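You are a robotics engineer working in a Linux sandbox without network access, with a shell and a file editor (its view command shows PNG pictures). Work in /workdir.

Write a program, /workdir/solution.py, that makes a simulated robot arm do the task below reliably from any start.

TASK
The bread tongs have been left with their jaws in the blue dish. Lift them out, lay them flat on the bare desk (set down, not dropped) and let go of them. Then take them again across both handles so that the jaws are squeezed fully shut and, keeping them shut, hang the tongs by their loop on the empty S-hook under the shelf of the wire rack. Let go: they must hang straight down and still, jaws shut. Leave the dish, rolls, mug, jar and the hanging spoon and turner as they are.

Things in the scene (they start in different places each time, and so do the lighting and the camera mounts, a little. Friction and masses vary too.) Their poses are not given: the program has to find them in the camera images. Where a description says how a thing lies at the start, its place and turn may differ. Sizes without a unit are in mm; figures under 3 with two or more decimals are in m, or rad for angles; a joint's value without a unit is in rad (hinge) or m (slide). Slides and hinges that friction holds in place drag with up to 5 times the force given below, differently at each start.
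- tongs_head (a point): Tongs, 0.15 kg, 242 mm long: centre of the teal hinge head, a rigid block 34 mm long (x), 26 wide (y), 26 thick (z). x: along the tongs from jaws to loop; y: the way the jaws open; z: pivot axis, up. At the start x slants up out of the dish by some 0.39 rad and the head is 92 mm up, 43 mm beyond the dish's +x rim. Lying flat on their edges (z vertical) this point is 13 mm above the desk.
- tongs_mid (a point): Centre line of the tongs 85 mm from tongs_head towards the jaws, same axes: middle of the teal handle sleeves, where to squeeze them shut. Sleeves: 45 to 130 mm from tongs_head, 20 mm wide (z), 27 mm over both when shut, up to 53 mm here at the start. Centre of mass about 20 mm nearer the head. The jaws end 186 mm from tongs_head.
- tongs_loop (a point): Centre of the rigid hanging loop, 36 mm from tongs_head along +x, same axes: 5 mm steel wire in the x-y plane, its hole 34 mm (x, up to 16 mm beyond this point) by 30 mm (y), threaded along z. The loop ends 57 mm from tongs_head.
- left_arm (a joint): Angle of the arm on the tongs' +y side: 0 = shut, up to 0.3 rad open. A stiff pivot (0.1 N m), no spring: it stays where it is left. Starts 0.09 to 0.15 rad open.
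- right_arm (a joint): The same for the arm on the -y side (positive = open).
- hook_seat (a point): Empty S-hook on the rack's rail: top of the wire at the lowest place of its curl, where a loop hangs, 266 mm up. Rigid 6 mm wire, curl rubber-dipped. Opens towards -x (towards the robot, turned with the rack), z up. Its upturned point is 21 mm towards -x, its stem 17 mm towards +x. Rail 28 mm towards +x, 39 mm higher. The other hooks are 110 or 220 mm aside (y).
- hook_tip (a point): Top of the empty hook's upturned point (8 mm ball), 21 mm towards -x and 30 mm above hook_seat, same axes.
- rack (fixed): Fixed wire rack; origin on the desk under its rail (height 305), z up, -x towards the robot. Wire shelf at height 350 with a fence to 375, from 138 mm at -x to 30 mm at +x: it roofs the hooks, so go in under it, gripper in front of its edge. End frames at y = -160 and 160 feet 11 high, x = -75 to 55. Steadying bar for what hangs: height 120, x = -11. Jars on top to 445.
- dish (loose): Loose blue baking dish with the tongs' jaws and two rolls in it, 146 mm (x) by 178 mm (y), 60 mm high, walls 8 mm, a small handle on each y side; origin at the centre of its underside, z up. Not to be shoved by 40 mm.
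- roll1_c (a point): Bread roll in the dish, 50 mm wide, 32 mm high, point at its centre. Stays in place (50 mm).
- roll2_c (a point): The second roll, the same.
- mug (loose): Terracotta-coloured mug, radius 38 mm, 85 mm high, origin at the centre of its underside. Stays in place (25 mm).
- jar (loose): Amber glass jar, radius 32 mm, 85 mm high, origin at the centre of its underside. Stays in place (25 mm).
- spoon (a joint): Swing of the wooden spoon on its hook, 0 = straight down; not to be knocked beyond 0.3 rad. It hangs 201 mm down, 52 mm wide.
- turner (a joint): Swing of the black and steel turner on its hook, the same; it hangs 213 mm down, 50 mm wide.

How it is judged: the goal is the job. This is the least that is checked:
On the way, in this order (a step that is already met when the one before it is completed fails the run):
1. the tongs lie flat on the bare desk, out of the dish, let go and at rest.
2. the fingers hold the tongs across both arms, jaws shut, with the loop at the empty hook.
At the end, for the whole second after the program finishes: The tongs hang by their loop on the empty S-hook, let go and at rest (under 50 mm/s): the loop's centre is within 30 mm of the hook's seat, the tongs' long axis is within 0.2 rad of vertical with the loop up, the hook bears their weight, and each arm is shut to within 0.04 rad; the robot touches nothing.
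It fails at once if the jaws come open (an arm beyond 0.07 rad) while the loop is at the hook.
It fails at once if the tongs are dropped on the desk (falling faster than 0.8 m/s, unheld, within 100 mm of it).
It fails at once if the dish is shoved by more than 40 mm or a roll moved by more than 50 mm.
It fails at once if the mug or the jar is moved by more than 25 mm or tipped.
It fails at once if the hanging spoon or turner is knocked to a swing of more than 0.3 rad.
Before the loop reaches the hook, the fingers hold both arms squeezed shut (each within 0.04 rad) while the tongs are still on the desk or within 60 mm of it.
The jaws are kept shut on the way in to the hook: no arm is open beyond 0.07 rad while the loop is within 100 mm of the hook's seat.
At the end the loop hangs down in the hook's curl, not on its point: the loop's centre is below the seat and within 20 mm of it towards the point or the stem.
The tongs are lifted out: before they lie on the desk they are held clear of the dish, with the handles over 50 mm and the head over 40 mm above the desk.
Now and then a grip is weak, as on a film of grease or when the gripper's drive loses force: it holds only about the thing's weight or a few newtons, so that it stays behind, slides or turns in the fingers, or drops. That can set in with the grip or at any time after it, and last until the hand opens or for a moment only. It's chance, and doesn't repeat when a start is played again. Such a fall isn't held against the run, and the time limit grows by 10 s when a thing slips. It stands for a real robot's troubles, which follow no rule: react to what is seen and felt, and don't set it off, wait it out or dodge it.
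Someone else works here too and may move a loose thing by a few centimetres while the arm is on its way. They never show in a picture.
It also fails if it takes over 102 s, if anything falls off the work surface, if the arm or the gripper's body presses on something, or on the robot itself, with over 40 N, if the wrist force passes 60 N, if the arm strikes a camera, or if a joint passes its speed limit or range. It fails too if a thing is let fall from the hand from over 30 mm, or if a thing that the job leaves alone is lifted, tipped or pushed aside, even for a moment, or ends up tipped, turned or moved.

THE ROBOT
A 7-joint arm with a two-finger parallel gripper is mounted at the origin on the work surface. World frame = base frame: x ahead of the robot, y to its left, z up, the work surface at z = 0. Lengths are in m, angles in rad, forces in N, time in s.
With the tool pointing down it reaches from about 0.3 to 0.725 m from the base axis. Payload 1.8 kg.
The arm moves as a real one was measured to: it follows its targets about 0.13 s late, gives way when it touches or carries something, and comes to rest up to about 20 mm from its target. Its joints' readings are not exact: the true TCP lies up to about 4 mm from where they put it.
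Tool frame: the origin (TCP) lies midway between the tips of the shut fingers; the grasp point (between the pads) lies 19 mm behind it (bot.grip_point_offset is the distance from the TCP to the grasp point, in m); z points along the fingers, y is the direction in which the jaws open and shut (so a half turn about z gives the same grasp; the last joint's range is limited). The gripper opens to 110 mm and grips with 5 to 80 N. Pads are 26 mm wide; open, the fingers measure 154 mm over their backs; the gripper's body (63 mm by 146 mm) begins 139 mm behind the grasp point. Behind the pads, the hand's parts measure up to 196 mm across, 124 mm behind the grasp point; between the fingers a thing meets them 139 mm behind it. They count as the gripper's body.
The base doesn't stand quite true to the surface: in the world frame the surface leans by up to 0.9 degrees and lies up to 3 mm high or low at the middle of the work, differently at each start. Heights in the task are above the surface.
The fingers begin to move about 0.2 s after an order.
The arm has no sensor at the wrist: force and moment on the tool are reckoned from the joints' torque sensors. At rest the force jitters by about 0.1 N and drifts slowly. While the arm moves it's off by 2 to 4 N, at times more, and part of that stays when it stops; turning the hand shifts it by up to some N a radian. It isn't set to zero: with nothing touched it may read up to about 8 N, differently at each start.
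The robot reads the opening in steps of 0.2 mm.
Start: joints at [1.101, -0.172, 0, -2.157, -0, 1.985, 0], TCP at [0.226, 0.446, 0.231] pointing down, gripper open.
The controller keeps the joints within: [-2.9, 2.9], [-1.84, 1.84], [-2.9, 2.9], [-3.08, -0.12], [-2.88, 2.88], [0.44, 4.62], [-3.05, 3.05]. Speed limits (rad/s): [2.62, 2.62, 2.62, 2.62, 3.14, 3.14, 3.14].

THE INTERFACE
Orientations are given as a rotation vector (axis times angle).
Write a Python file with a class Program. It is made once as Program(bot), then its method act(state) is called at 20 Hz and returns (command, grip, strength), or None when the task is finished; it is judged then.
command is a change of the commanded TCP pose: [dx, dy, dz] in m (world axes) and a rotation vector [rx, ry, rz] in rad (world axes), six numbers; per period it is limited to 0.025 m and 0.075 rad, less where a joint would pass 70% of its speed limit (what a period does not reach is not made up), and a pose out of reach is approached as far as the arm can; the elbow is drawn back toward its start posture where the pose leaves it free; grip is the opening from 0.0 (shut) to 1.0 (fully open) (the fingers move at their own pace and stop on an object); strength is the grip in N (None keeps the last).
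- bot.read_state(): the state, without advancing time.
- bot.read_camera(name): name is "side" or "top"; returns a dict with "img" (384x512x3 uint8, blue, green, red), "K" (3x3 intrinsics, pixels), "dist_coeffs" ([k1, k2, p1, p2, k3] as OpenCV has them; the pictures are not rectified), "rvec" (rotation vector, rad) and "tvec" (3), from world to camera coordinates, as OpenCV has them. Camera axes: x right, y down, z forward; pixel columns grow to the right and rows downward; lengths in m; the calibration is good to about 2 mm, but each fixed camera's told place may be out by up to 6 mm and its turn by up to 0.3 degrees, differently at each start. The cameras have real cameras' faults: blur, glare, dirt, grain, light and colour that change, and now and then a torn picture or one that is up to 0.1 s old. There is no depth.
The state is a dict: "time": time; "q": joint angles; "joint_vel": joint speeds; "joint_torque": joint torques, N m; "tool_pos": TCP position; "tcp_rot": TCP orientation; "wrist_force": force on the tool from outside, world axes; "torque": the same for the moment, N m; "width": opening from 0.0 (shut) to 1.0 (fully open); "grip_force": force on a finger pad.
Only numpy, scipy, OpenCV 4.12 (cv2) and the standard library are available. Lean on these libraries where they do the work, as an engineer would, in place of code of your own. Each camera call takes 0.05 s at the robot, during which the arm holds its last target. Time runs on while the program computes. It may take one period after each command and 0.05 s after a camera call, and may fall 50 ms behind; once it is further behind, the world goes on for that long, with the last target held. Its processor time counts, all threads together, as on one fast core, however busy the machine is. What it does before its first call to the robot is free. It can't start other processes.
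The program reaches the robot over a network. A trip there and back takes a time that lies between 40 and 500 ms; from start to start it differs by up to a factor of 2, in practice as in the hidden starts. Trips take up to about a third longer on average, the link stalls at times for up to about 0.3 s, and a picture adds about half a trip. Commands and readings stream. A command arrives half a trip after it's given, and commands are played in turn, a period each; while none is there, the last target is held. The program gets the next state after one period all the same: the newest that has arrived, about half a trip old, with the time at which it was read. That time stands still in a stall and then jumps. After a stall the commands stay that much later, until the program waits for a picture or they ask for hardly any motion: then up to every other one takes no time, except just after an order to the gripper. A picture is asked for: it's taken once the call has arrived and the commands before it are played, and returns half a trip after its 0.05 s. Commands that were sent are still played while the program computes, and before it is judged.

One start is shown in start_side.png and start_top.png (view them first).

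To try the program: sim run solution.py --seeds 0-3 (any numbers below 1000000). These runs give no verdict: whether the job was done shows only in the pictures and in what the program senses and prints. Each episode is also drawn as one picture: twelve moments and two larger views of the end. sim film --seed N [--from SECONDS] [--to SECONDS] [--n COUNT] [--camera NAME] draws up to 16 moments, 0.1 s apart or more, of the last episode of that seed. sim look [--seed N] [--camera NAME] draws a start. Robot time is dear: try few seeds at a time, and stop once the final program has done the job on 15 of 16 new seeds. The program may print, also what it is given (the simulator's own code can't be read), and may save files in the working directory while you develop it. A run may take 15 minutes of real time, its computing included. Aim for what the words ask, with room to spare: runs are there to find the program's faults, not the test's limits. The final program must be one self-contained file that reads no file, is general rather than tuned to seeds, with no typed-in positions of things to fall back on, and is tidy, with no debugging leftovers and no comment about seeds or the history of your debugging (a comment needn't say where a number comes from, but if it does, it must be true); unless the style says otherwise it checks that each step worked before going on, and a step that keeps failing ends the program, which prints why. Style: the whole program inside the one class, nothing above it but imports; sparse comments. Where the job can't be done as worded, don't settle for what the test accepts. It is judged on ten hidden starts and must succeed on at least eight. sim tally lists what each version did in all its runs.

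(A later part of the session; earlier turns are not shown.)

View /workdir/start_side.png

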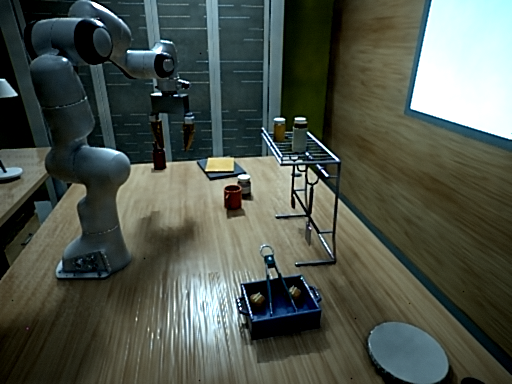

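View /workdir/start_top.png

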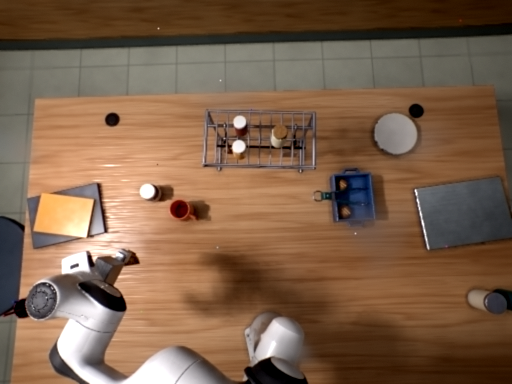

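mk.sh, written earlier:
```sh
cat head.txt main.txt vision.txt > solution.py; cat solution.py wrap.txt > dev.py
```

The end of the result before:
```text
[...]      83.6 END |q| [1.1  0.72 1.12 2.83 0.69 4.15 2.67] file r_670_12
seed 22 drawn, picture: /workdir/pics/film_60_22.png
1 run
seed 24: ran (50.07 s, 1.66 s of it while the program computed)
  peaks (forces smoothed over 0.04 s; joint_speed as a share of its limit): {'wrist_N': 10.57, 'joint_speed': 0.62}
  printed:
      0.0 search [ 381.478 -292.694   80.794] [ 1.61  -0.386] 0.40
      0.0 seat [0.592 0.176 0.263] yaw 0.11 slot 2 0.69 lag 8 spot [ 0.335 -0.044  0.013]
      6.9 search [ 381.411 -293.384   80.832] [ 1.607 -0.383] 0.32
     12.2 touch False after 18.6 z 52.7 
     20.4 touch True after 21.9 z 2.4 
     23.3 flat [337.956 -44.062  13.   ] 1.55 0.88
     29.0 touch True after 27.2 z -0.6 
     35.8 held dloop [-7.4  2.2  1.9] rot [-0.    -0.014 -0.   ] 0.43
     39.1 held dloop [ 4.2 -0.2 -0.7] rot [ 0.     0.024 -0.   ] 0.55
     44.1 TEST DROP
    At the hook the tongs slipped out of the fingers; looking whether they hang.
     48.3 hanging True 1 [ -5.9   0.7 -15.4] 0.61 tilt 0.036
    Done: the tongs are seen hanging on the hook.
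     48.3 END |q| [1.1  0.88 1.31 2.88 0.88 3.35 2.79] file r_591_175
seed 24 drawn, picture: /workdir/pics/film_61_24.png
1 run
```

```bash
cd /workdir && sh mk.sh && wc solution.py && cat head.txt main.txt
```

```bash
cd /workdir && cat vision.txt
```

```text
  848  5258 44429 solution.py
import itertools

import cv2
import numpy as np
from scipy.optimize import nnls
from scipy.spatial.transform import Rotation


class Program:
    """Lifts the tongs out of the dish, lays them on the desk, takes them again and hangs them up."""

    class Setback(Exception):
        """A step did not work; the job is taken up again from what is then seen."""

    PERIOD = 0.05
    WORKSPACE = ((0.15, 0.85), (-0.55, 0.5))
    SLOTS = (-110, 0, 110)  # hooks along the rail, mm
    DOWN = np.diag([1.0, -1.0, -1.0])
    LOOP = np.array([0.036, 0, 0])
    BALANCE = np.array([-0.066, 0, 0])  # gripped here, the tongs do not want to turn
    FLAT_HEIGHT, DISH_HEIGHT, DISH_SLANT = 0.013, 0.092, 0.39
    ANY_OPENING = (0, 0.06, 0.12)
    STRENGTH = 50.0
    HANG_TILT = 0.45  # fingers slanted on the handles, so that the wrist can hold the tongs upright
    # The loop's way onto the hook: (x, z) from the seat and the tongs' lean from upright.
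    # Upright, the hole is no taller than the hook, so the loop goes over the point leaning forward.
    STAGE = (-0.130, 0.020, 0.80)
    SIGHT = (-0.066, 0.012, 0.50)
    THREAD = ((-0.043, 0.032, 0.50), (-0.020, 0.0195, 0.50), (-0.011, 0.010, 0.42), (-0.005, 0.002, 0.24),
              (-0.001, -0.003, 0.05))

    def __init__(self, bot):
        self.bot = bot
        self.rng = np.random.default_rng(0)
        self.camera_shift = {"top": np.zeros(3), "side": np.zeros(3)}
        self.upright = self.upright_model()
        self.state = bot.read_state()
        self.home = self.goal = self.sent = self.hand()
        self.goals, self.forces = [self.goal], [np.array(self.state["wrist_force"])]
        self.trim = np.zeros(6)
        self.lag = 8  # periods from an order to its showing in the state
        self.opening, self.strength = 1.0, self.STRENGTH
        self.tongs = None  # where the tongs are thought to lie
        self.hold = None  # pose of the tongs in the hand
        self.firm_width = None  # opening that a grip must keep
        self.rack = self.seat = self.lane = self.spot = self.first_top = None
        self.tongs_clarity = self.side_clarity = None  # how well things show in this light
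        self.script = self.job()

    def act(self, state):
        self.state = state
        try:
            next(self.script)
        except StopIteration:
            return None
        target = self.turn(*self.trim[3:]) @ self.goal[0], self.goal[1] + self.trim[:3]
        command = self.error(self.sent, target)
        self.sent = target
        return command, self.opening, self.strength

    # ---- the job ----

    def job(self):
        if not self.survey():
            print("Stopping: could not make out the rack, its empty hook and the tongs.")
            return
        laid = False
        for _ in range(6):
            try:
                lost = self.hold is None and self.tongs is None
                if lost:
                    yield from self.stand_clear()
                    if laid and self.seen_hanging():
                        break
                    self.tongs = self.find_again()
                if self.hold is None and not (laid and self.ready_to_hang(self.tongs)):
                    yield from self.pick(self.carry_tilt(), just_seen=lost)
                if self.hold is not None:
                    yield from self.put_down()
                    laid, lost = True, False
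                yield from self.pick(self.HANG_TILT, just_seen=lost)
                yield from self.hang()
                break
            except self.Setback as setback:
                reason, self.firm_width = setback, None
                print(f"Setback at {self.state['time']:.1f} s: {reason}.")
        else:
            print(f"Stopping after repeated setbacks, the last being: {reason}.")
            return
        print("Done: the tongs are seen hanging on the hook.")

    def survey(self):
        for _ in range(3):
            start = self.bot.read_state()["time"]
            top, side = self.look("top", 3), self.look("side", 3)
            trip = ((self.bot.read_state()["time"] - start) / 6 - 0.05) / 1.5
            self.lag = int(np.clip(round((trip + 0.22) / self.PERIOD), 5, 15))
            if not self.find_rack(top, side):
                continue
            tongs, self.tongs_clarity = self.search_dish([top, side], (0.1, 0.12, 0.14))
            if self.tongs_clarity > 0.2:
                corners = np.array([[-0.138, -0.16, 0], [-0.138, 0.16, 0]]) @ self.rack[0].T + self.rack[1]
                self.lane = np.clip(corners[:, 0].min() - 0.145, 0.33, 0.42)
                self.first_top, self.spot, self.tongs = top, self.bare_spot(top), self.resting(tongs)
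                return True
        return False

    def stand_clear(self):
        yield from self.release(0.55)
        yield from self.travel(self.home, self.lifted(self.goal, np.clip(0.2 - self.goal[1][2], 0, 0.1)))

    def find_again(self):
        middle = np.mean(self.WORKSPACE, axis=1)
        for _ in range(2):
            top, side = self.look("top"), self.look("side")
            flat, flat_score = self.search_flat(top, middle, 0.45, np.arange(0, 2 * np.pi, 0.1))
            flat, flat_score = self.search_flat(top, flat[1], 0.02, self.angles(flat)[0] + np.arange(-0.1, 0.1, 0.02))
            if flat_score > 0.7:
                return flat
            tongs, score = max(self.search_dish([top, side], self.ANY_OPENING), self.search_anywhere([top, side]),
                               key=lambda found: found[1])
            if score > 0.7 * self.tongs_clarity and not self.lies_flat(tongs):
                return self.resting(tongs)
            if flat_score > 0.5:
                return flat
        raise self.Setback("the tongs are nowhere to be seen")

    def release(self, opening):
        was_shut, self.hold, self.opening = self.opening == 0, None, opening
        if was_shut:
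            yield from self.wait(0.6)

    def pick(self, tilt, just_seen):
        """Takes the tongs across both handles at their balance point and lifts them."""
        tongs, self.tongs = self.tongs, None
        flat, flip = self.lies_flat(tongs), not self.wrist_allows(self.grasp(tongs, tilt))
        self.strength = self.STRENGTH
        yield from self.release(0.55 if flat else 0.7)
        hover = self.backed(self.grasp(tongs, tilt, flip), 0.10)
        if flat and not just_seen:  # keep the hand from hiding the head
            hover = self.shifted(hover, 0.04 * tongs[0][:, 0])
        yield from self.travel(hover)
        if not just_seen:
            yield from self.wait(0.15)
            tongs = self.look_again(tongs)

        corner = 0.013 * abs(np.sin(tilt))
        above = self.grasp(tongs, tilt, flip, -0.008 - corner)
        yield from self.move([self.backed(above, 0.05), above], speed=0.13)
        yield from self.settle(0.002)
        touched = yield from self.touch(-tongs[0][:, 2], 0.035 if flat else 0.018)
        if touched:
            self.goal = self.shifted(self.goal, 0.003 * tongs[0][:, 2])
            yield from self.wait(0.3)

        self.opening = 0.0
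        yield from self.wait(0.4 + self.lag * self.PERIOD)
        width, gripped_at = self.state["width"] * 0.11, self.goal
        if width < 0.02:
            raise self.Setback("the fingers missed the handles")
        self.tongs = tongs
        if width > 0.03 or self.state["grip_force"] < 0.5 * self.STRENGTH:
            raise self.Setback("the fingers did not squeeze the handles shut")
        depth = 0.011 - corner if touched else 0.007
        self.hold = self.inverse(self.grasp((np.eye(3), np.zeros(3)), tilt, flip, depth))
        self.firm_width = width
        try:
            yield from self.move([self.lifted(self.goal, 0.11)], speed=0.12)
        except self.Setback:
            self.firm_width = None
            if self.hold is not None:
                yield from self.move([self.shifted(gripped_at, (0, 0, 0.003))], speed=0.1)
                yield from self.release(0.55)
            raise
        self.tongs = None

    def put_down(self):
        """Lowers the held tongs onto the bare spot until the desk is felt, and lets go."""
        self.firm_width = None
        rise = max(0, 0.1 - self.lowest(self.goal))
        yield from self.travel(self.over_spot(0.1), self.shifted(self.goal, (0, 0, rise)))
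        if (yield from self.move([self.over_spot(0.018)], speed=0.08, force_limit=7.0)):
            yield from self.settle(0.004)
            touched = yield from self.touch((0, 0, -1), self.goal[1][2] + 0.025)
        else:
            touched = False
        if not touched or self.goal[1][2] > 0.025:  # only one end is down: let the tongs swivel level
            self.strength = 8.0
            yield from self.wait(0.6)
            if not (yield from self.touch((0, 0, -1), self.goal[1][2] + 0.025)):
                raise self.Setback("the desk was not felt")
        yield from self.wait(0.3)
        yield from self.release(0.55)
        self.tongs = self.spot
        yield from self.move([self.shifted(self.goal, (0, 0, 0.05))], speed=0.15)

    def hang(self):
        yield from self.travel(self.hand_for(*self.STAGE), self.lifted(self.goal, 0.02))
        yield from self.sight_loop(0.028, 1.0)
        for rise in (0, -0.003, 0.003):
            yield from self.move([self.hand_for(*self.SIGHT)], speed=0.08, spin=0.4)
            yield from self.sight_loop(0.014, 0.75)
            try:
                if (yield from self.thread(rise)):
                    break
            except self.Setback as setback:
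                if self.hold is not None:
                    raise
                print(f"At the hook {setback}; looking whether they hang.")
                break
            print("The loop is not on the hook; backed out.")
        else:
            raise self.Setback("the loop did not go onto the hook")

        yield from self.release(0.55)
        facing = self.facing()
        away = facing @ self.turn(0, -0.6, 0) @ self.DOWN, self.seat[1] + facing @ (-0.1, 0, -0.085)
        yield from self.move([self.backed(self.goal, 0.035), away], speed=0.06, spin=0.3)
        yield from self.wait(0.8)
        if not self.seen_hanging():
            raise self.Setback("the tongs are not seen hanging")

    def thread(self, rise):
        """Passes the loop over the point and lowers it into the curl; backs out unless it is seen there."""
        path = [self.hand_for(x, z + rise, lean) for x, z, lean in self.THREAD]
        yield from self.move(path[:1], speed=0.04)
        yield from self.settle(0.0015, 2.5)
        firm_width, self.firm_width = self.firm_width, None
        if (yield from self.move(path[1:], speed=0.024, spin=0.22, force_limit=9.0)):
            yield from self.settle(0.004)
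            yield from self.touch((0, 0, -1), 0.036, 2.5)
            yield from self.wait(0.3)
            if self.seen_hanging():
                return True
        reached = np.argmin([np.linalg.norm(self.hand()[1] - p) for _, p in path])
        yield from self.move(path[reached::-1], speed=0.03, spin=0.25)
        self.firm_width = firm_width
        return False

    def sight_loop(self, tolerance, trust):
        """Measures the loop with the cameras that measured the hook, so that their errors cancel."""
        yield from self.settle(0.005)
        yield from self.wait(0.15)
        hand, tongs, score = self.see_held()
        if score < 0.15:
            raise self.Setback("the tongs are not seen in the hand")
        before, self.hold = self.hold, self.hold_from(hand, tongs)
        change = self.error(*(self.shifted(hold, hold[0] @ self.BALANCE) for hold in (before, self.hold)))
        if np.linalg.norm(change[:3]) > tolerance or np.linalg.norm(change[3:]) > 0.13:
            raise self.Setback("the tongs have shifted in the fingers")
        R = self.turn(*trust * change[3:]) @ before[0]
        loop = sum(share * (hold[0] @ self.LOOP + hold[1]) for share, hold in ((trust, self.hold), (1 - trust, before)))
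        self.hold = R, loop - R @ self.LOOP

    # ---- poses for the job ----

    def balance(self, tongs):
        return tongs[0] @ self.BALANCE + tongs[1]

    def lies_flat(self, tongs):
        return abs(tongs[0][2, 0]) < 0.17 and self.balance(tongs)[2] < 0.035

    def resting(self, tongs):
        """A seen pose, put right by what is known of how the tongs rest in the dish."""
        (yaw, slant), p = self.angles(tongs), tongs[1]
        if abs(slant - self.DISH_SLANT) < 0.13 and abs(p[2] - self.DISH_HEIGHT) < 0.015:
            return self.heading(yaw, self.DISH_SLANT), np.r_[p[:2], (p[2] + self.DISH_HEIGHT) / 2]
        return self.heading(yaw, slant), p

    def grasp(self, tongs, tilt, flip=False, depth=0.0):
        """Hand pose across the handles, leaning towards the loop by tilt, with its tip depth past the centre line."""
        R = self.turn(0, tilt, 0) @ self.DOWN @ self.turn(0, 0, np.pi * flip)
        return self.compose(tongs, (R, self.BALANCE - (0.01 * np.sin(tilt), 0, depth)))

    def wrist_allows(self, hand):
        yaw = self.unpack(hand)[3]
        return abs(yaw - np.arctan2(hand[1][1], hand[1][0])) < 2.4

    def clearance(self, hand):
        """Gap between the rack's shelf and balls that enclose the hand and wrist."""
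        R, p = self.compose(self.inverse(self.rack), hand)
        back, radius = np.array([(0.12, 0.06), (0.19, 0.085), (0.28, 0.1), (0.36, 0.085)]).T
        centres = p - back[:, None] * R[:, 2]
        nearest = np.clip(centres, (-0.141, -0.164, 0.346), (0.035, 0.164, 0.445))
        return np.min(np.linalg.norm(centres - nearest, axis=1) - radius)

    def can_reach(self, hand):
        return hand[0][2, 2] < -0.5 and min(self.clearance(hand), self.clearance(self.backed(hand, 0.1))) > 0

    def ready_to_hang(self, tongs):
        hand = self.grasp(tongs, self.HANG_TILT)
        return self.lies_flat(tongs) and self.wrist_allows(hand) and self.can_reach(hand)

    def carry_tilt(self):
        for tilt in (0, -0.25, 0.25, -0.5, 0.5, -0.75, 0.75, -0.95):
            if self.can_reach(self.grasp(self.tongs, tilt)):
                return tilt
        raise self.Setback("the tongs lie where the hand cannot get at them")

    def lifted(self, hand, height):
        up = self.shifted(hand, (0, 0, height))
        return up if self.clearance(up) > 0.01 else self.backed(hand, height)

    def lowest(self, hand):
        R, p = self.compose(hand, self.hold)
        return min(p[2] + x * R[2, 0] - self.FLAT_HEIGHT for x in (-0.186, 0.04))

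    def over_spot(self, height):
        """Hand pose with the held tongs over the bare spot, as level as the wrist allows."""
        R = self.spot[0] @ self.hold[0].T
        lean = np.cross((0, 0, -1), R[:, 2])
        excess = np.arccos(-R[2, 2].clip(-1, 1)) - 0.8
        if excess > 0:
            R = self.turn(*-excess * lean / np.linalg.norm(lean)) @ R
        p = self.balance(self.spot) - R @ self.balance(self.hold)
        return self.shifted((R, p), (0, 0, height - self.lowest((R, p))))

    def facing(self):
        """The rack's axes, twisted a little: pointing nearly along the arm's plane makes wrist and elbow whirl."""
        off = np.arctan2(self.seat[1][1], self.seat[1][0]) - self.angles(self.seat)[0]
        twist = off if abs(off) < 0.16 else -np.sign(off) * max(0, 0.3 - abs(off))
        return self.seat[0] @ self.heading(twist)

    def at_hook(self, x, z, lean):
        R = self.facing() @ self.heading(0, np.pi / 2 - lean)
        return R, self.seat[1] + self.seat[0] @ (x, 0, z) - R @ self.LOOP

    def hand_for(self, x, z, lean):
        return self.compose(self.at_hook(x, z, lean), self.inverse(self.hold))

    def hold_from(self, hand, tongs):
        """The hold that puts the loop where it was seen; flat pads let the tongs turn one way only."""
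        R, p = self.compose(self.inverse(hand), tongs)
        axis = self.hold[0].T @ R[:, 0]
        held = self.hold[0] @ self.turn(0, np.arctan2(-axis[2], axis[0]), 0)
        return held, p + R @ self.LOOP - held @ self.LOOP

    # ---- motion ----

    def hand(self):
        return self.turn(*self.state["tcp_rot"]), np.array(self.state["tool_pos"], float)

    def tick(self, trimming=False):
        """One period. Trimming winds up the target until the soft arm is where it was sent."""
        self.goals.append(self.goal)
        before = self.state["time"]
        yield
        self.forces.append(np.array(self.state["wrist_force"]))
        if trimming and self.state["time"] > before:
            recent = self.goals[-self.lag:]
            travelled = np.linalg.norm(self.error(recent[0], recent[-1]) * (1, 1, 1, 0.15, 0.15, 0.15))
            if travelled < 0.06 * self.lag * self.PERIOD:
                self.trim += 0.07 * self.error(self.hand(), recent[0]).clip(-0.02, 0.02)
        width = self.state["width"] * 0.11
        if self.hold is not None and width < 0.012:
            self.hold = None
            raise self.Setback("the tongs slipped out of the fingers")
        if self.firm_width is not None and abs(width - self.firm_width) > 0.002:
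            raise self.Setback("the grip gave way")

    def force(self, samples=3):
        return np.mean(self.forces[-samples:], axis=0)

    def wait(self, seconds):
        for _ in range(round(seconds / self.PERIOD)):
            yield from self.tick()

    def settle(self, tolerance, timeout=1.5):
        good = 0
        for step in range(round(timeout / self.PERIOD)):
            yield from self.tick(trimming=True)
            error = self.error(self.hand(), self.goal)
            close = np.linalg.norm(error[:3]) < tolerance and np.linalg.norm(error[3:]) < 8 * tolerance
            good = good + 1 if close else 0
            if good >= 3 and step >= self.lag:
                return

    def unpack(self, hand):
        """Position, yaw and lean of the hand; blending these never winds the wrist the long way round."""
        R, p = hand
        axis = np.cross((0, 0, -1), R[:, 2])
        lean = axis / (np.linalg.norm(axis) + 1e-12) * np.arccos(-R[2, 2].clip(-1, 1))
        level = self.turn(*-lean) @ R
        return np.r_[p, np.arctan2(level[1, 0], level[0, 0]), lean[:2]]

    def pack(self, values):
        return self.turn(*values[4:], 0) @ self.heading(values[3]) @ self.DOWN, values[:3]

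    def move(self, poses, speed=0.25, spin=0.9, force_limit=30.0):
        """Goes smoothly through the poses; stops and returns False if the force changes by force_limit."""
        knots = np.array([self.unpack(pose) for pose in [self.goal] + poses])
        legs = np.diff(knots, axis=0)
        times = np.maximum(np.linalg.norm(legs[:, :3], axis=1) / speed, np.linalg.norm(legs[:, 3:], axis=1) / spin)
        times = np.r_[0, np.cumsum(times + 1e-6)]
        window = np.hanning(11) / np.hanning(11).sum()
        clock = np.arange(-9, times[-1] / self.PERIOD + 10) * self.PERIOD
        path = np.array([np.convolve(np.interp(clock, times, k), window, "valid") for k in knots.T]).T
        baseline = self.force(5)
        for values in path:
            self.goal = self.pack(values)
            yield from self.tick(trimming=True)
            if np.linalg.norm(self.force() - baseline) > force_limit:
                self.goal = self.hand()
                if force_limit < 30.0:
                    return False
                raise self.Setback("the hand ran into something")
        return True

    def travel(self, pose, via=None):
        """Moves to pose, keeping to the lane in front of the rack if the straight way is too near the shelf."""
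        start = self.goal if via is None else via
        a, b = self.unpack(start), self.unpack(pose)
        gaps = [self.clearance(self.pack(a + f * (b - a))) for f in np.linspace(0, 1, 15)]
        detour = []
        if min(gaps) < min(0.05, gaps[0] - 0.005, gaps[-1] - 0.005):
            detour = [(R, np.r_[min(p[0], self.lane), p[1:]]) for R, p in (start, pose)]
        yield from self.move([start] + detour + [pose])

    def touch(self, direction, distance, threshold=3.5):
        """Creeps along direction until something stops the hand, then takes the load off it."""
        direction, step = np.array(direction, float), 0.014 * self.PERIOD
        steps = round(distance / step)
        baseline, depths = self.force(6), []
        for i in range(steps + self.lag):
            if i < steps:
                self.goal = self.shifted(self.goal, step * direction)
            yield from self.tick()
            depths.append(self.hand()[1] @ direction)
            push = (baseline - self.force()) @ direction
            stalled = len(depths) > 5 and depths[-1] - depths[-6] < 2 * step
            behind = self.goal[1] @ direction - depths[-1]
            if push > 8.0 or stalled and (push > threshold or behind > 0.02):
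                self.goal = self.shifted(self.goal, -behind * direction)
                return True
        return False
```

```text
    # ---- geometry: a pose is a pair (rotation matrix, position) ----

    @staticmethod
    def turn(*rotvec):
        return Rotation.from_rotvec(rotvec).as_matrix()

    @staticmethod
    def error(a, b):
        """Shift and turn, in world axes, that take pose a to pose b."""
        return np.r_[b[1] - a[1], Rotation.from_matrix(b[0] @ a[0].T).as_rotvec()]

    @staticmethod
    def shifted(pose, shift):
        return pose[0], pose[1] + shift

    @staticmethod
    def backed(hand, distance):
        return hand[0], hand[1] - distance * hand[0][:, 2]

    @staticmethod
    def compose(a, b):
        return a[0] @ b[0], a[0] @ b[1] + a[1]

    @staticmethod
    def inverse(a):
        return a[0].T, -a[0].T @ a[1]

    @staticmethod
    def angles(pose):
        """Yaw and upward slant of a pose's x axis."""
        x, y, z = pose[0][:, 0]
        return np.arctan2(y, x), np.arctan2(z, np.hypot(x, y))

    def heading(self, yaw, slant=0.0):
        return self.turn(0, 0, yaw) @ self.turn(0, -slant, 0)

    # ---- wire models: bars are (from, to, half size) in mm ----

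    @staticmethod
    def sample(bars, step):
        rows = []
        for a, b, half in bars:
            a, span = np.array(a, float), np.subtract(b, a)
            length = np.linalg.norm(span)
            n = max(1, round(length / step))
            rows += [np.r_[a + span * (i + 0.5) / n, span / length, np.broadcast_to(half, 3)] for i in range(n)]
        rows = np.array(rows)
        return rows[:, :3] / 1e3, rows[:, 3:6], rows[:, 6:] / 1e3

    @staticmethod
    def shelf_bars():
        bars = [((x, -160, 350), (x, 160, 350), 3.5) for x in (-138, 30)]
        return bars + [((-138, y, 350), (30, y, 350), 4 if abs(y) == 160 else 2) for y in range(-160, 161, 32)]

    @staticmethod
    def frame_bars():
        bars = [((x, -160, z), (x, 160, z), 4) for x, z in ((-138, 372), (0, 305), (-11, 120), (55, 6))]
        for y in (-160, 160):
            bars += [((55, y, 6), (30, y, 140), 4), ((30, y, 140), (30, y, 350), 4), ((-75, y, 6), (55, y, 6), 5),
                     ((0, y, 305), (30, y, 305), 3), ((-11, y, 120), (30, y, 120), 2)]
        return bars

    def hook_bars(self):
        bars = []
        for y in self.SLOTS:
            curl = [(-28 - 17 * np.cos(t), y, 280 - 17 * np.sin(t)) for t in np.linspace(0, np.pi, 7)]
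            line = [(-49, y, 292)] + curl + [(-11, y, 298)]
            bars += [(a, b, 3) for a, b in zip(line, line[1:])]
        return bars

    @staticmethod
    def head_bars():
        ring = [(35 + 19.5 * np.cos(t), 17.5 * np.sin(t), 0) for t in np.linspace(-2.3, 2.3, 15)]
        bars = [(a, b, 2.5) for a, b in zip(ring, ring[1:])]
        return bars + [((x, 0, 0), (x + 4, 0, 0), (0, 13, 13)) for x in range(-16, 16, 4)]

    def tongs_model(self, opening):
        bars = self.head_bars() + [((0, y, 0), (0, y + 4, 0), (17, 0, 13)) for y in range(-10, 10, 4)]
        for side in (-1, 1):
            R = self.turn(0, 0, -side * opening)
            for x0, y0, x1, y1, half in ((-22, 10.5, -45, 10.5, (0, 1.5, 8)), (-45, 10.5, -130, 10.5, (0, 3, 10)),
                                         (-130, 10.5, -160, 10.5, (0, 1.5, 9)), (-160, 10.5, -186, 1.5, (0, 1.5, 12))):
                bars.append((R @ (x0, side * y0, 0), R @ (x1, side * y1, 0), half))
        return self.sample(bars, 8)

    def upright_model(self):
        """Shut tongs as one outline, with the ends of head, sleeve and jaws that show before the rack."""
        body = [((x0, 0, 0), (x1, 0, 0), (0, y, z))
                for x0, x1, y, z in ((-20, -45, 12, 8), (-45, -130, 13.5, 10), (-130, -165, 12, 9), (-165, -184, 6, 12))]
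        ends = np.array([(x, y, z) for x, y in ((14, 13), (-14, -13), (-44, -12), (-128, -13), (-185, 0))
                         for z in (-7, -4, -1, 2, 5)]) / 1e3
        outline = self.sample(self.head_bars() + body, 8)
        return tuple(np.concatenate(parts) for parts in zip(outline, (ends, 0 * ends, 0 * ends)))

    @staticmethod
    def front(model):
        """The loop, head and neck alone."""
        return tuple(part[model[0][:, 0] > -0.05] for part in model)

    # ---- vision ----

    def look(self, name, frames=1):
        shots = [self.bot.read_camera(name) for _ in range(frames)]
        shot = shots[0]
        img = np.median([s["img"] for s in shots], axis=0) if frames > 1 else shot["img"]
        R = cv2.Rodrigues(np.array(shot["rvec"], float))[0]
        return {"name": name, "log": np.log(img.astype(np.float32) + 20), "R": R,
                "K": np.array(shot["K"]), "dist": np.array(shot["dist_coeffs"]),
                "at": -R.T @ np.ravel(shot["tvec"]) + self.camera_shift[name]}

    @staticmethod
    def project(view, points):
        X = (points - view["at"]).astype(np.float32) @ view["R"].T.astype(np.float32)
        x, y = X[..., 0] / X[..., 2], X[..., 1] / X[..., 2]
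        (k1, k2, p1, p2, k3), K = view["dist"].tolist(), view["K"].tolist()
        r = x * x + y * y
        gain = 1 + r * (k1 + r * (k2 + r * k3)) + 2 * (p1 * y + p2 * x)
        return (x * gain + p2 * r) * K[0][0] + K[0][2], (y * gain + p1 * r) * K[1][1] + K[1][2]

    def pixels(self, view, points, image=None):
        """Picture values at an (n, m, 3) array of world points."""
        return cv2.remap(view["log"] if image is None else image, *self.project(view, points), cv2.INTER_LINEAR,
                         borderMode=cv2.BORDER_REPLICATE)

    @staticmethod
    def darkness(view, size):
        """How much darker each pixel is than its surroundings, per colour."""
        return cv2.medianBlur((view["log"] * 45).astype(np.uint8), size) / np.float32(45) - view["log"]

    @staticmethod
    def probes(view, model, pose):
        """Model points just inside and just outside both outlines of each bar, and to either side of each end."""
        centre, axis, half = model
        ray = centre - pose[0].T @ (view["at"] - pose[1])
        pixel = np.linalg.norm(ray, axis=1) / view["K"][0, 0]
        normal = np.cross(ray, axis)
        normal /= np.linalg.norm(normal, axis=1, keepdims=True) + 1e-9
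        width = np.where(half.all(axis=1), half[:, 0], np.abs(normal * half).sum(axis=1))
        inner, outer = np.maximum(width - pixel, 0), width + 1.2 * pixel
        end = ~axis.any(axis=1)
        normal[end] = (1, 0, 0)
        offsets = np.where(end, np.outer((-1, 1, -1, 1), pixel), (inner, outer, -inner, -outer))
        return np.concatenate([centre + normal * d[:, None] for d in offsets])

    def match(self, view, probes, Rs, ps):
        """For many poses: how much each bar stands out from both its sides, 0 to 1."""
        seen = self.pixels(view, probes @ Rs.transpose(0, 2, 1) + ps[:, None]).reshape(len(ps), 4, -1, 3)
        ridge = np.sqrt(np.maximum(np.einsum("ijk,ijk->ij", seen[:, 0] - seen[:, 1], seen[:, 2] - seen[:, 3]), 0))
        return ridge / (ridge + 0.6)

    def rate(self, views, probes, Rs, ps):
        each = [self.match(view, q, Rs, ps).mean(axis=1) for view, q in zip(views, probes)]
        return np.prod(each, axis=0) ** (1 / len(views))

    def fit(self, views, model, pose, spread, pivot=(0, 0, 0), count=128, rounds=10):
        """Cross-entropy search round a pose; spread is a shift and a turn about pivot, in the pose's axes."""
        R, pivot = pose[0], np.array(pivot, float)
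        probes = [self.probes(view, model, pose) for view in views]
        mean, cov, spread = np.zeros(6), np.eye(6), np.array(spread)
        for _ in range(rounds):
            trial = self.rng.multivariate_normal(mean, cov, count)
            trial[0] = mean
            steps = trial * spread
            Rs = R @ Rotation.from_rotvec(steps[:, 3:]).as_matrix()
            ps = pose[1] + (steps[:, :3] + pivot) @ R.T - Rs @ pivot
            scores = self.rate(views, probes, Rs, ps)
            elite = trial[np.argsort(-scores)[:count // 8]]
            mean, cov = elite.mean(axis=0), 0.3 * cov + 0.7 * np.cov(elite.T)
        best = np.argmax(scores)
        return (Rs[best], ps[best]), float(scores[best])

    def desk_grid(self, z, cell):
        (x0, x1), (y0, y1) = self.WORKSPACE
        x, y = np.meshgrid(np.arange(x0, x1, cell), np.arange(y0, y1, cell))
        return np.dstack([x, y, np.full_like(x, z)])

    def spot_shelf(self, top):
        cell = 0.003
        grid = self.desk_grid(0.35, cell)
        grey = self.pixels(top, grid).mean(axis=2)
        lines = np.abs(grey - cv2.medianBlur(grey, 5))
        lines = cv2.GaussianBlur(lines / (lines + 0.15), (0, 0), 0.8)
        wires = self.sample(self.shelf_bars(), 3)[0]
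        found = []
        for yaw in np.arange(-0.7, 0.7, 0.025):
            template = np.zeros((151, 151), np.float32)
            col, row = np.round(wires @ self.heading(yaw).T / cell + 75).astype(int).T[:2]
            template[row, col] = 1
            template = cv2.GaussianBlur(template, (0, 0), 0.8) - cv2.GaussianBlur(template, (0, 0), 3)
            _, score, _, (col, row) = cv2.minMaxLoc(cv2.filter2D(lines, -1, template))
            found.append((score, yaw, grid[row, col] * (1, 1, 0)))
        _, yaw, place = max(found, key=lambda f: f[0])
        return self.heading(yaw), place

    def silhouette(self, view, bars):
        """Coverage of the picture by bars given in the rack's axes."""
        height, width = view["log"].shape[:2]
        canvas = np.zeros((3 * height, 3 * width), np.uint8)
        corners = np.array(list(itertools.product((-1, 1), repeat=3)))
        for a, b, half in bars:
            points = np.r_[a + corners * half, b + corners * half] / 1e3 @ self.rack[0].T + self.rack[1]
            outline = np.round(3 * np.column_stack(self.project(view, points)) + 1).astype(np.int32)
            cv2.fillConvexPoly(canvas, cv2.convexHull(outline), 1)
        return cv2.GaussianBlur(cv2.resize(canvas.astype(np.float32), (width, height), interpolation=cv2.INTER_AREA),
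                                (0, 0), 0.6)

    def empty_slot(self, top, side):
        """Tries every arrangement of spoon and turner; returns the best one's empty hook and its margin."""
        spoon = ((250, 125, (3, 5, 0)), (130, 68, (3, 12, 0)), (118, 80, (4, 24, 0)))
        handle, blade = ((245, 160, (5, 7, 0)),), ((122, 55, (1, 24, 0)),)
        costs = np.zeros((3, 3))
        # From above, a jar on the shelf hides what hangs on the left hook, and the rail hides the handles.
        for view, slots, high in ((top, self.SLOTS[:2], 100), (side, self.SLOTS, 240)):
            window = self.silhouette(view, [((-28, y, 45), (-28, y, high), (14, 32, 0)) for y in slots]) > 0.5
            dark = self.darkness(view, 31)[window].clip(-0.3, 1)
            wires = self.silhouette(view, self.frame_bars() + self.hook_bars())[window]
            parts = [[self.silhouette(view, [((-28, y, z0), (-28, y, z1), half) for z0, z1, half in part])[window]
                      for part in (spoon, handle, blade)] for y in self.SLOTS]
            for i, j in itertools.permutations(range(3), 2):
                cover = [parts[i][0], parts[j][1] * (1 - parts[i][0]), parts[j][2] * (1 - parts[i][0])]
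                level = np.ones_like(wires)
                basis = np.column_stack(cover + [wires * (1 - sum(cover)).clip(0, 1), level, -level])
                costs[3 - i - j, i] += np.log(sum(nnls(basis, channel)[1] ** 2 for channel in dark.T))
        np.fill_diagonal(costs, np.inf)
        best = costs.min(axis=1)
        order = np.argsort(best)
        return order[0], best[order[1]] - best[order[0]]

    def slide(self, view, model, pose, reach):
        """The best of all shifts of a pose across the line of sight."""
        steps = np.linspace(-reach, reach, 25)
        places = pose[1] + np.array(list(itertools.product(steps, steps))) @ view["R"][:2]
        return self.rank([view], model, [(pose[0], places)], 1)[0]

    def find_rack(self, top, side):
        """Finds the empty hook and shifts the cameras' told places until both agree on it."""
        views, middle = (top, side), np.array([-0.03, 0, 0.28])
        whole = self.sample(self.shelf_bars() + self.frame_bars(), 14)
        above, top_score = self.fit([top], whole, self.spot_shelf(top), (0.003, 0.003, 0.003, 0.005, 0.005, 0.01),
                                    middle, 192)
        # From the side the shelf's wires crowd together, and glints mislead on steel; the black hooks settle it.
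        hooks = self.sample(self.hook_bars(), 4)
        frame = self.sample(self.frame_bars() + self.shelf_bars()[:3] + self.hook_bars(), 10)
        beside = self.slide(side, frame, above, 0.024)
        beside, side_score = self.fit([side], frame, beside, (0.002, 0.002, 0.002, 0.006, 0.006, 0.004), middle, 192)
        beside = self.slide(side, hooks, beside, 0.004)
        if min(top_score, side_score) < 0.17:
            return False
        R = self.turn(*self.error(above, beside)[3:] / 2) @ above[0]
        spots = [pose[0] @ middle + pose[1] for pose in (above, beside)]
        rays = [(spot - view["at"]) / np.linalg.norm(spot - view["at"]) for spot, view in zip(spots, views)]
        across = [np.eye(3) - np.outer(ray, ray) for ray in rays]
        level = np.diag([0, 0, 2.0])  # the rack stands on the desk
        spot = np.linalg.solve(sum(across) + level, sum(a @ s for a, s in zip(across, spots)) + level @ middle)
        for view, a, s in zip(views, across, spots):
            shift = a @ (spot - s)
            view["at"] = view["at"] + shift
            self.camera_shift[view["name"]] = self.camera_shift[view["name"]] + shift
        self.rack, self.side_clarity = (R, spot - R @ middle), side_score
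        slot, margin = self.empty_slot(top, side)
        self.seat = self.compose(self.rack, (np.eye(3), np.array([-28, self.SLOTS[slot], 266]) / 1e3))
        return margin > 0.03

    def teal_blobs(self, view):
        """Small patches that are darker and less red than what surrounds them."""
        blue, green, red = cv2.split(cv2.GaussianBlur(self.darkness(view, 21), (0, 0), 1))
        teal = red - green - 0.5 * np.maximum(green - blue, 0)
        blobs = cv2.GaussianBlur(np.sqrt(red.clip(0, 0.6) * (teal.clip(0, 0.3) + 0.15)), (0, 0), 1.5)
        return np.maximum(blobs - cv2.blur(blobs, (21, 21)), 0)

    def spot_heads(self, views, heights, weight, count):
        """Likely places of the teal head; weight rates world points."""
        grid = np.concatenate([self.desk_grid(z, 0.005) for z in heights])
        teal = weight(grid) * np.prod([self.pixels(v, grid, self.teal_blobs(v)) for v in views], axis=0)
        places, heads = grid.reshape(-1, 3)[np.argsort(-teal.ravel())[:3000]], []
        while len(places) and len(heads) < count:
            heads.append(places[0])
            places = places[np.linalg.norm(places - places[0], axis=1) > 0.018]
        return heads

    def rank(self, views, model, candidates, keep):
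        """The best poses among candidates, each of which is a rotation with many places."""
        ranked = []
        for R, places in candidates:
            probes = [self.probes(view, model, (R, places[0])) for view in views]
            scores = self.rate(views, probes, np.broadcast_to(R, (len(places), 3, 3)), places)
            ranked.append((scores.max(), (R, places[np.argmax(scores)])))
        return [pose for _, pose in sorted(ranked, key=lambda r: -r[0])[:keep]]

    def search_tongs(self, views, guesses, slants, openings):
        """Tries guesses of head place and yaw: fits the head and loop first, then swings the arms into place."""
        front = self.front(self.tongs_model(np.mean(openings)))
        candidates = [(self.heading(yaw, slant), head + self.rng.normal(0, (0.004, 0.004, 0.005), (64, 3)))
                      for head, yaw in guesses for slant in slants]
        pitch = 0.1 * (len(slants) > 1)
        rough = [self.fit(views, front, pose, (0.003, 0.003, 0.003, 0, pitch, 0.12), rounds=7)
                 for pose in self.rank(views, front, candidates, 8)]
        neck, models, fits = (0.018, 0, 0), [self.tongs_model(o) for o in openings], []
        for pose, _ in sorted(rough, key=lambda r: -r[1])[:4]:
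            swung = [self.fit(views, m, pose, (0.001, 0.001, 0.001, 0, pitch, 0.12), neck, rounds=4) for m in models]
            best = np.argmax([score for _, score in swung])
            fits.append(self.fit(views, models[best], swung[best][0], (0.002, 0.002, 0.002, 0, pitch / 3, 0.02), neck))
        return max(fits, key=lambda f: f[1])

    def search_dish(self, views, openings):
        """Looks for tongs that stick out of the blue dish."""
        grid = self.desk_grid(0.04, 0.005)
        blue, _, red = cv2.split(self.pixels(views[0], grid))
        blueness = blue - red - np.median(blue - red)
        dish = grid[blueness > 0.5 * cv2.blur(blueness, (25, 25)).max()]
        centre = grid.reshape(-1, 3)[np.argmax(cv2.blur(blueness, (31, 31)))]
        for _ in range(3):
            centre = dish[np.linalg.norm(dish - centre, axis=1) < 0.125].mean(axis=0)
        heads = self.spot_heads(views, self.DISH_HEIGHT + np.arange(-0.016, 0.017, 0.008),
                                lambda p: np.abs(np.linalg.norm((p - centre)[..., :2], axis=2) - 0.115) < 0.03, 8)
        guesses = [(head, np.arctan2(*(head - centre)[1::-1]) + turn) for head in heads
                   for turn in np.arange(-0.45, 0.46, 0.15)]
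        return self.search_tongs(views, guesses, [self.DISH_SLANT], openings)

    def search_anywhere(self, views):
        """Looks for tongs propped at any slant, wherever the top picture has changed."""
        change = views[0]["log"] - self.first_top["log"]
        change = cv2.GaussianBlur(np.abs(change - np.median(change, axis=(0, 1))).max(axis=2), (0, 0), 1.5)
        heads = self.spot_heads(views, np.arange(0.013, 0.24, 0.01),
                                lambda p: self.pixels(views[0], p, change).clip(0, 0.4), 8)
        guesses = itertools.product(heads, np.arange(0, 2 * np.pi, np.pi / 10))
        return self.search_tongs(views, guesses, (-0.3, 0, self.DISH_SLANT, 0.8, 1.2), self.ANY_OPENING)

    def search_flat(self, top, centre, reach, yaws):
        """Matches the teal pattern of shut tongs lying on the desk, seen from above against the first picture."""
        cell = 0.0025
        x, y = np.meshgrid(np.arange(-0.2, 0.0551, cell), np.arange(-0.03, 0.0301, cell))
        pattern = np.zeros(x.shape, np.float32)
        for x0, x1, y0, y1, teal in ((-0.18, 0, 0, 0.013, 0.25), (-0.13, -0.045, 0, 0.014, 0.55),
                                     (-0.13, -0.045, 0.007, 0.014, 0.8), (-0.017, 0.017, 0, 0.013, 1)):
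            pattern[(x >= x0) & (x <= x1) & (np.abs(y) >= y0) & (np.abs(y) <= y1)] = teal
        pattern = cv2.GaussianBlur(pattern, (0, 0), 1.2)
        pattern -= pattern.mean()
        change = top["log"] - self.first_top["log"]
        image = change[..., 1] - 1.25 * change[..., 2]
        x, y = np.meshgrid(np.arange(-0.2 - reach, 0.056 + reach, cell), np.arange(-0.03 - reach, 0.031 + reach, cell))
        grid, found = np.dstack([x, y, np.zeros_like(x)]), []
        for yaw in yaws:
            R = self.heading(yaw)
            points = grid @ R.T + (*centre[:2], 0.021)
            patch = self.pixels(top, points, image)
            contrast = cv2.matchTemplate(patch, pattern, cv2.TM_CCORR) / np.sum(pattern ** 2)
            scores = cv2.matchTemplate(patch, pattern, cv2.TM_CCOEFF_NORMED) * np.clip(contrast / 0.15, 0, 1)
            _, score, _, (col, row) = cv2.minMaxLoc(scores)
            head = points[row, col] + R @ (0.2, 0.03, 0)
            found.append(((R, np.r_[head[:2], self.FLAT_HEIGHT]), score))
        return max(found, key=lambda f: f[1])

    def look_again(self, tongs):
        """Finds the tongs at or near where they were, in case they have been moved."""
        yaw, slant = self.angles(tongs)
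        for _ in range(2):
            if self.lies_flat(tongs):
                seen, score = self.search_flat(self.look("top"), tongs[1], 0.1, yaw + np.arange(-0.7, 0.71, 0.025))
                if score > 0.55:
                    return seen
            else:
                views = [self.look("top"), self.look("side")]
                heads = self.spot_heads(views, tongs[1][2] + np.array([-0.008, 0, 0.008]),
                                        lambda p: np.linalg.norm(p - tongs[1], axis=2) < 0.1, 5)
                guesses = itertools.product([tongs[1]] + heads, yaw + np.arange(-0.6, 0.7, 0.2))
                seen, score = self.search_tongs(views, guesses, [slant], self.ANY_OPENING)
                if score > 0.6 * self.tongs_clarity:
                    return self.resting(seen)
        raise self.Setback("the tongs are not where they were")

    def see_held(self):
        """Poses of the hand and of the tongs in it, which may have slid or turned between the pads."""
        views = [self.look("top"), self.look("side")]
        self.state = self.bot.read_state()
        hand, model = self.hand(), self.upright
        expected, tip = self.compose(hand, self.hold), self.inverse(self.hold)[1]
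        tongs, score = max((self.fit(views, model, expected, (0.005, 0.004, 0.004, 0, 0.02, 0), tip, 192)
                            for _ in range(3)), key=lambda f: f[1])
        candidates = []
        for pitch in np.arange(-0.9, 0.91, 0.06):
            R = expected[0] @ self.turn(0, pitch, 0)
            slides = np.outer(self.rng.uniform(-0.02, 0.13, 100), (1, 0, 0)) + self.rng.normal(0, 0.004, (100, 3))
            candidates.append((R, hand[1] + (slides - (0, 0, tip[2])) @ R.T))
        for pose in self.rank(views, model, candidates, 4):
            other, other_score = self.fit(views, model, pose, (0.01, 0.003, 0.003, 0, 0.03, 0), tip)
            across = self.compose(self.inverse(other), hand)[1] - tip
            if other_score > 1.1 * score and np.linalg.norm(across[1:]) < 0.016:
                tongs, score = other, other_score / 1.1
        return (hand, *self.fit(views, self.front(model), tongs, (0.0015, 0.0015, 0.0015, 0, 0, 0)))

    def seen_hanging(self):
        """Whether the tongs are seen upright with their loop down in the hook's curl."""
        for _ in range(2):
            views, spread = [self.look("side")], (0.004, 0, 0.003, 0.02, 0.03, 0)
            tongs, score = max((self.fit(views, self.upright, self.at_hook(0, z, 0), spread, self.LOOP)
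                                for z in (-0.002, -0.016, -0.03, -0.044)), key=lambda f: f[1])
            x, _, z = self.seat[0].T @ (tongs[0] @ self.LOOP + tongs[1] - self.seat[1])
            if score > 0.7 * self.side_clarity and abs(x) < 0.014 and -0.029 < z < -0.002 and tongs[0][2, 0] > np.cos(0.18):
                return True
        return False

    def bare_spot(self, top):
        """Pose for the tongs along the lane, on the stretch that is most evenly the desk's colour."""
        x, y = np.meshgrid(np.arange(-0.07, 0.071, 0.005) + self.lane, np.arange(-0.4, 0.401, 0.005))
        colour = np.diff(self.pixels(top, np.dstack([x, y, np.full_like(x, 0.04)])), axis=2)
        cluttered = (np.linalg.norm(colour - np.median(colour, axis=(0, 1)), axis=2) > 0.25).mean(axis=1)
        places = np.arange(-0.15, 0.151, 0.01)
        nearness = np.clip(1 - (np.abs(y[:, 0] - places[:, None]) - 0.13) / 0.1, 0, 1) ** 2
        place = places[np.argmin(nearness @ cluttered + 2 * np.abs(places))]
        R = self.heading(np.pi / 2)
        return R, np.array([self.lane, place, self.FLAT_HEIGHT]) - R @ self.BALANCE
```

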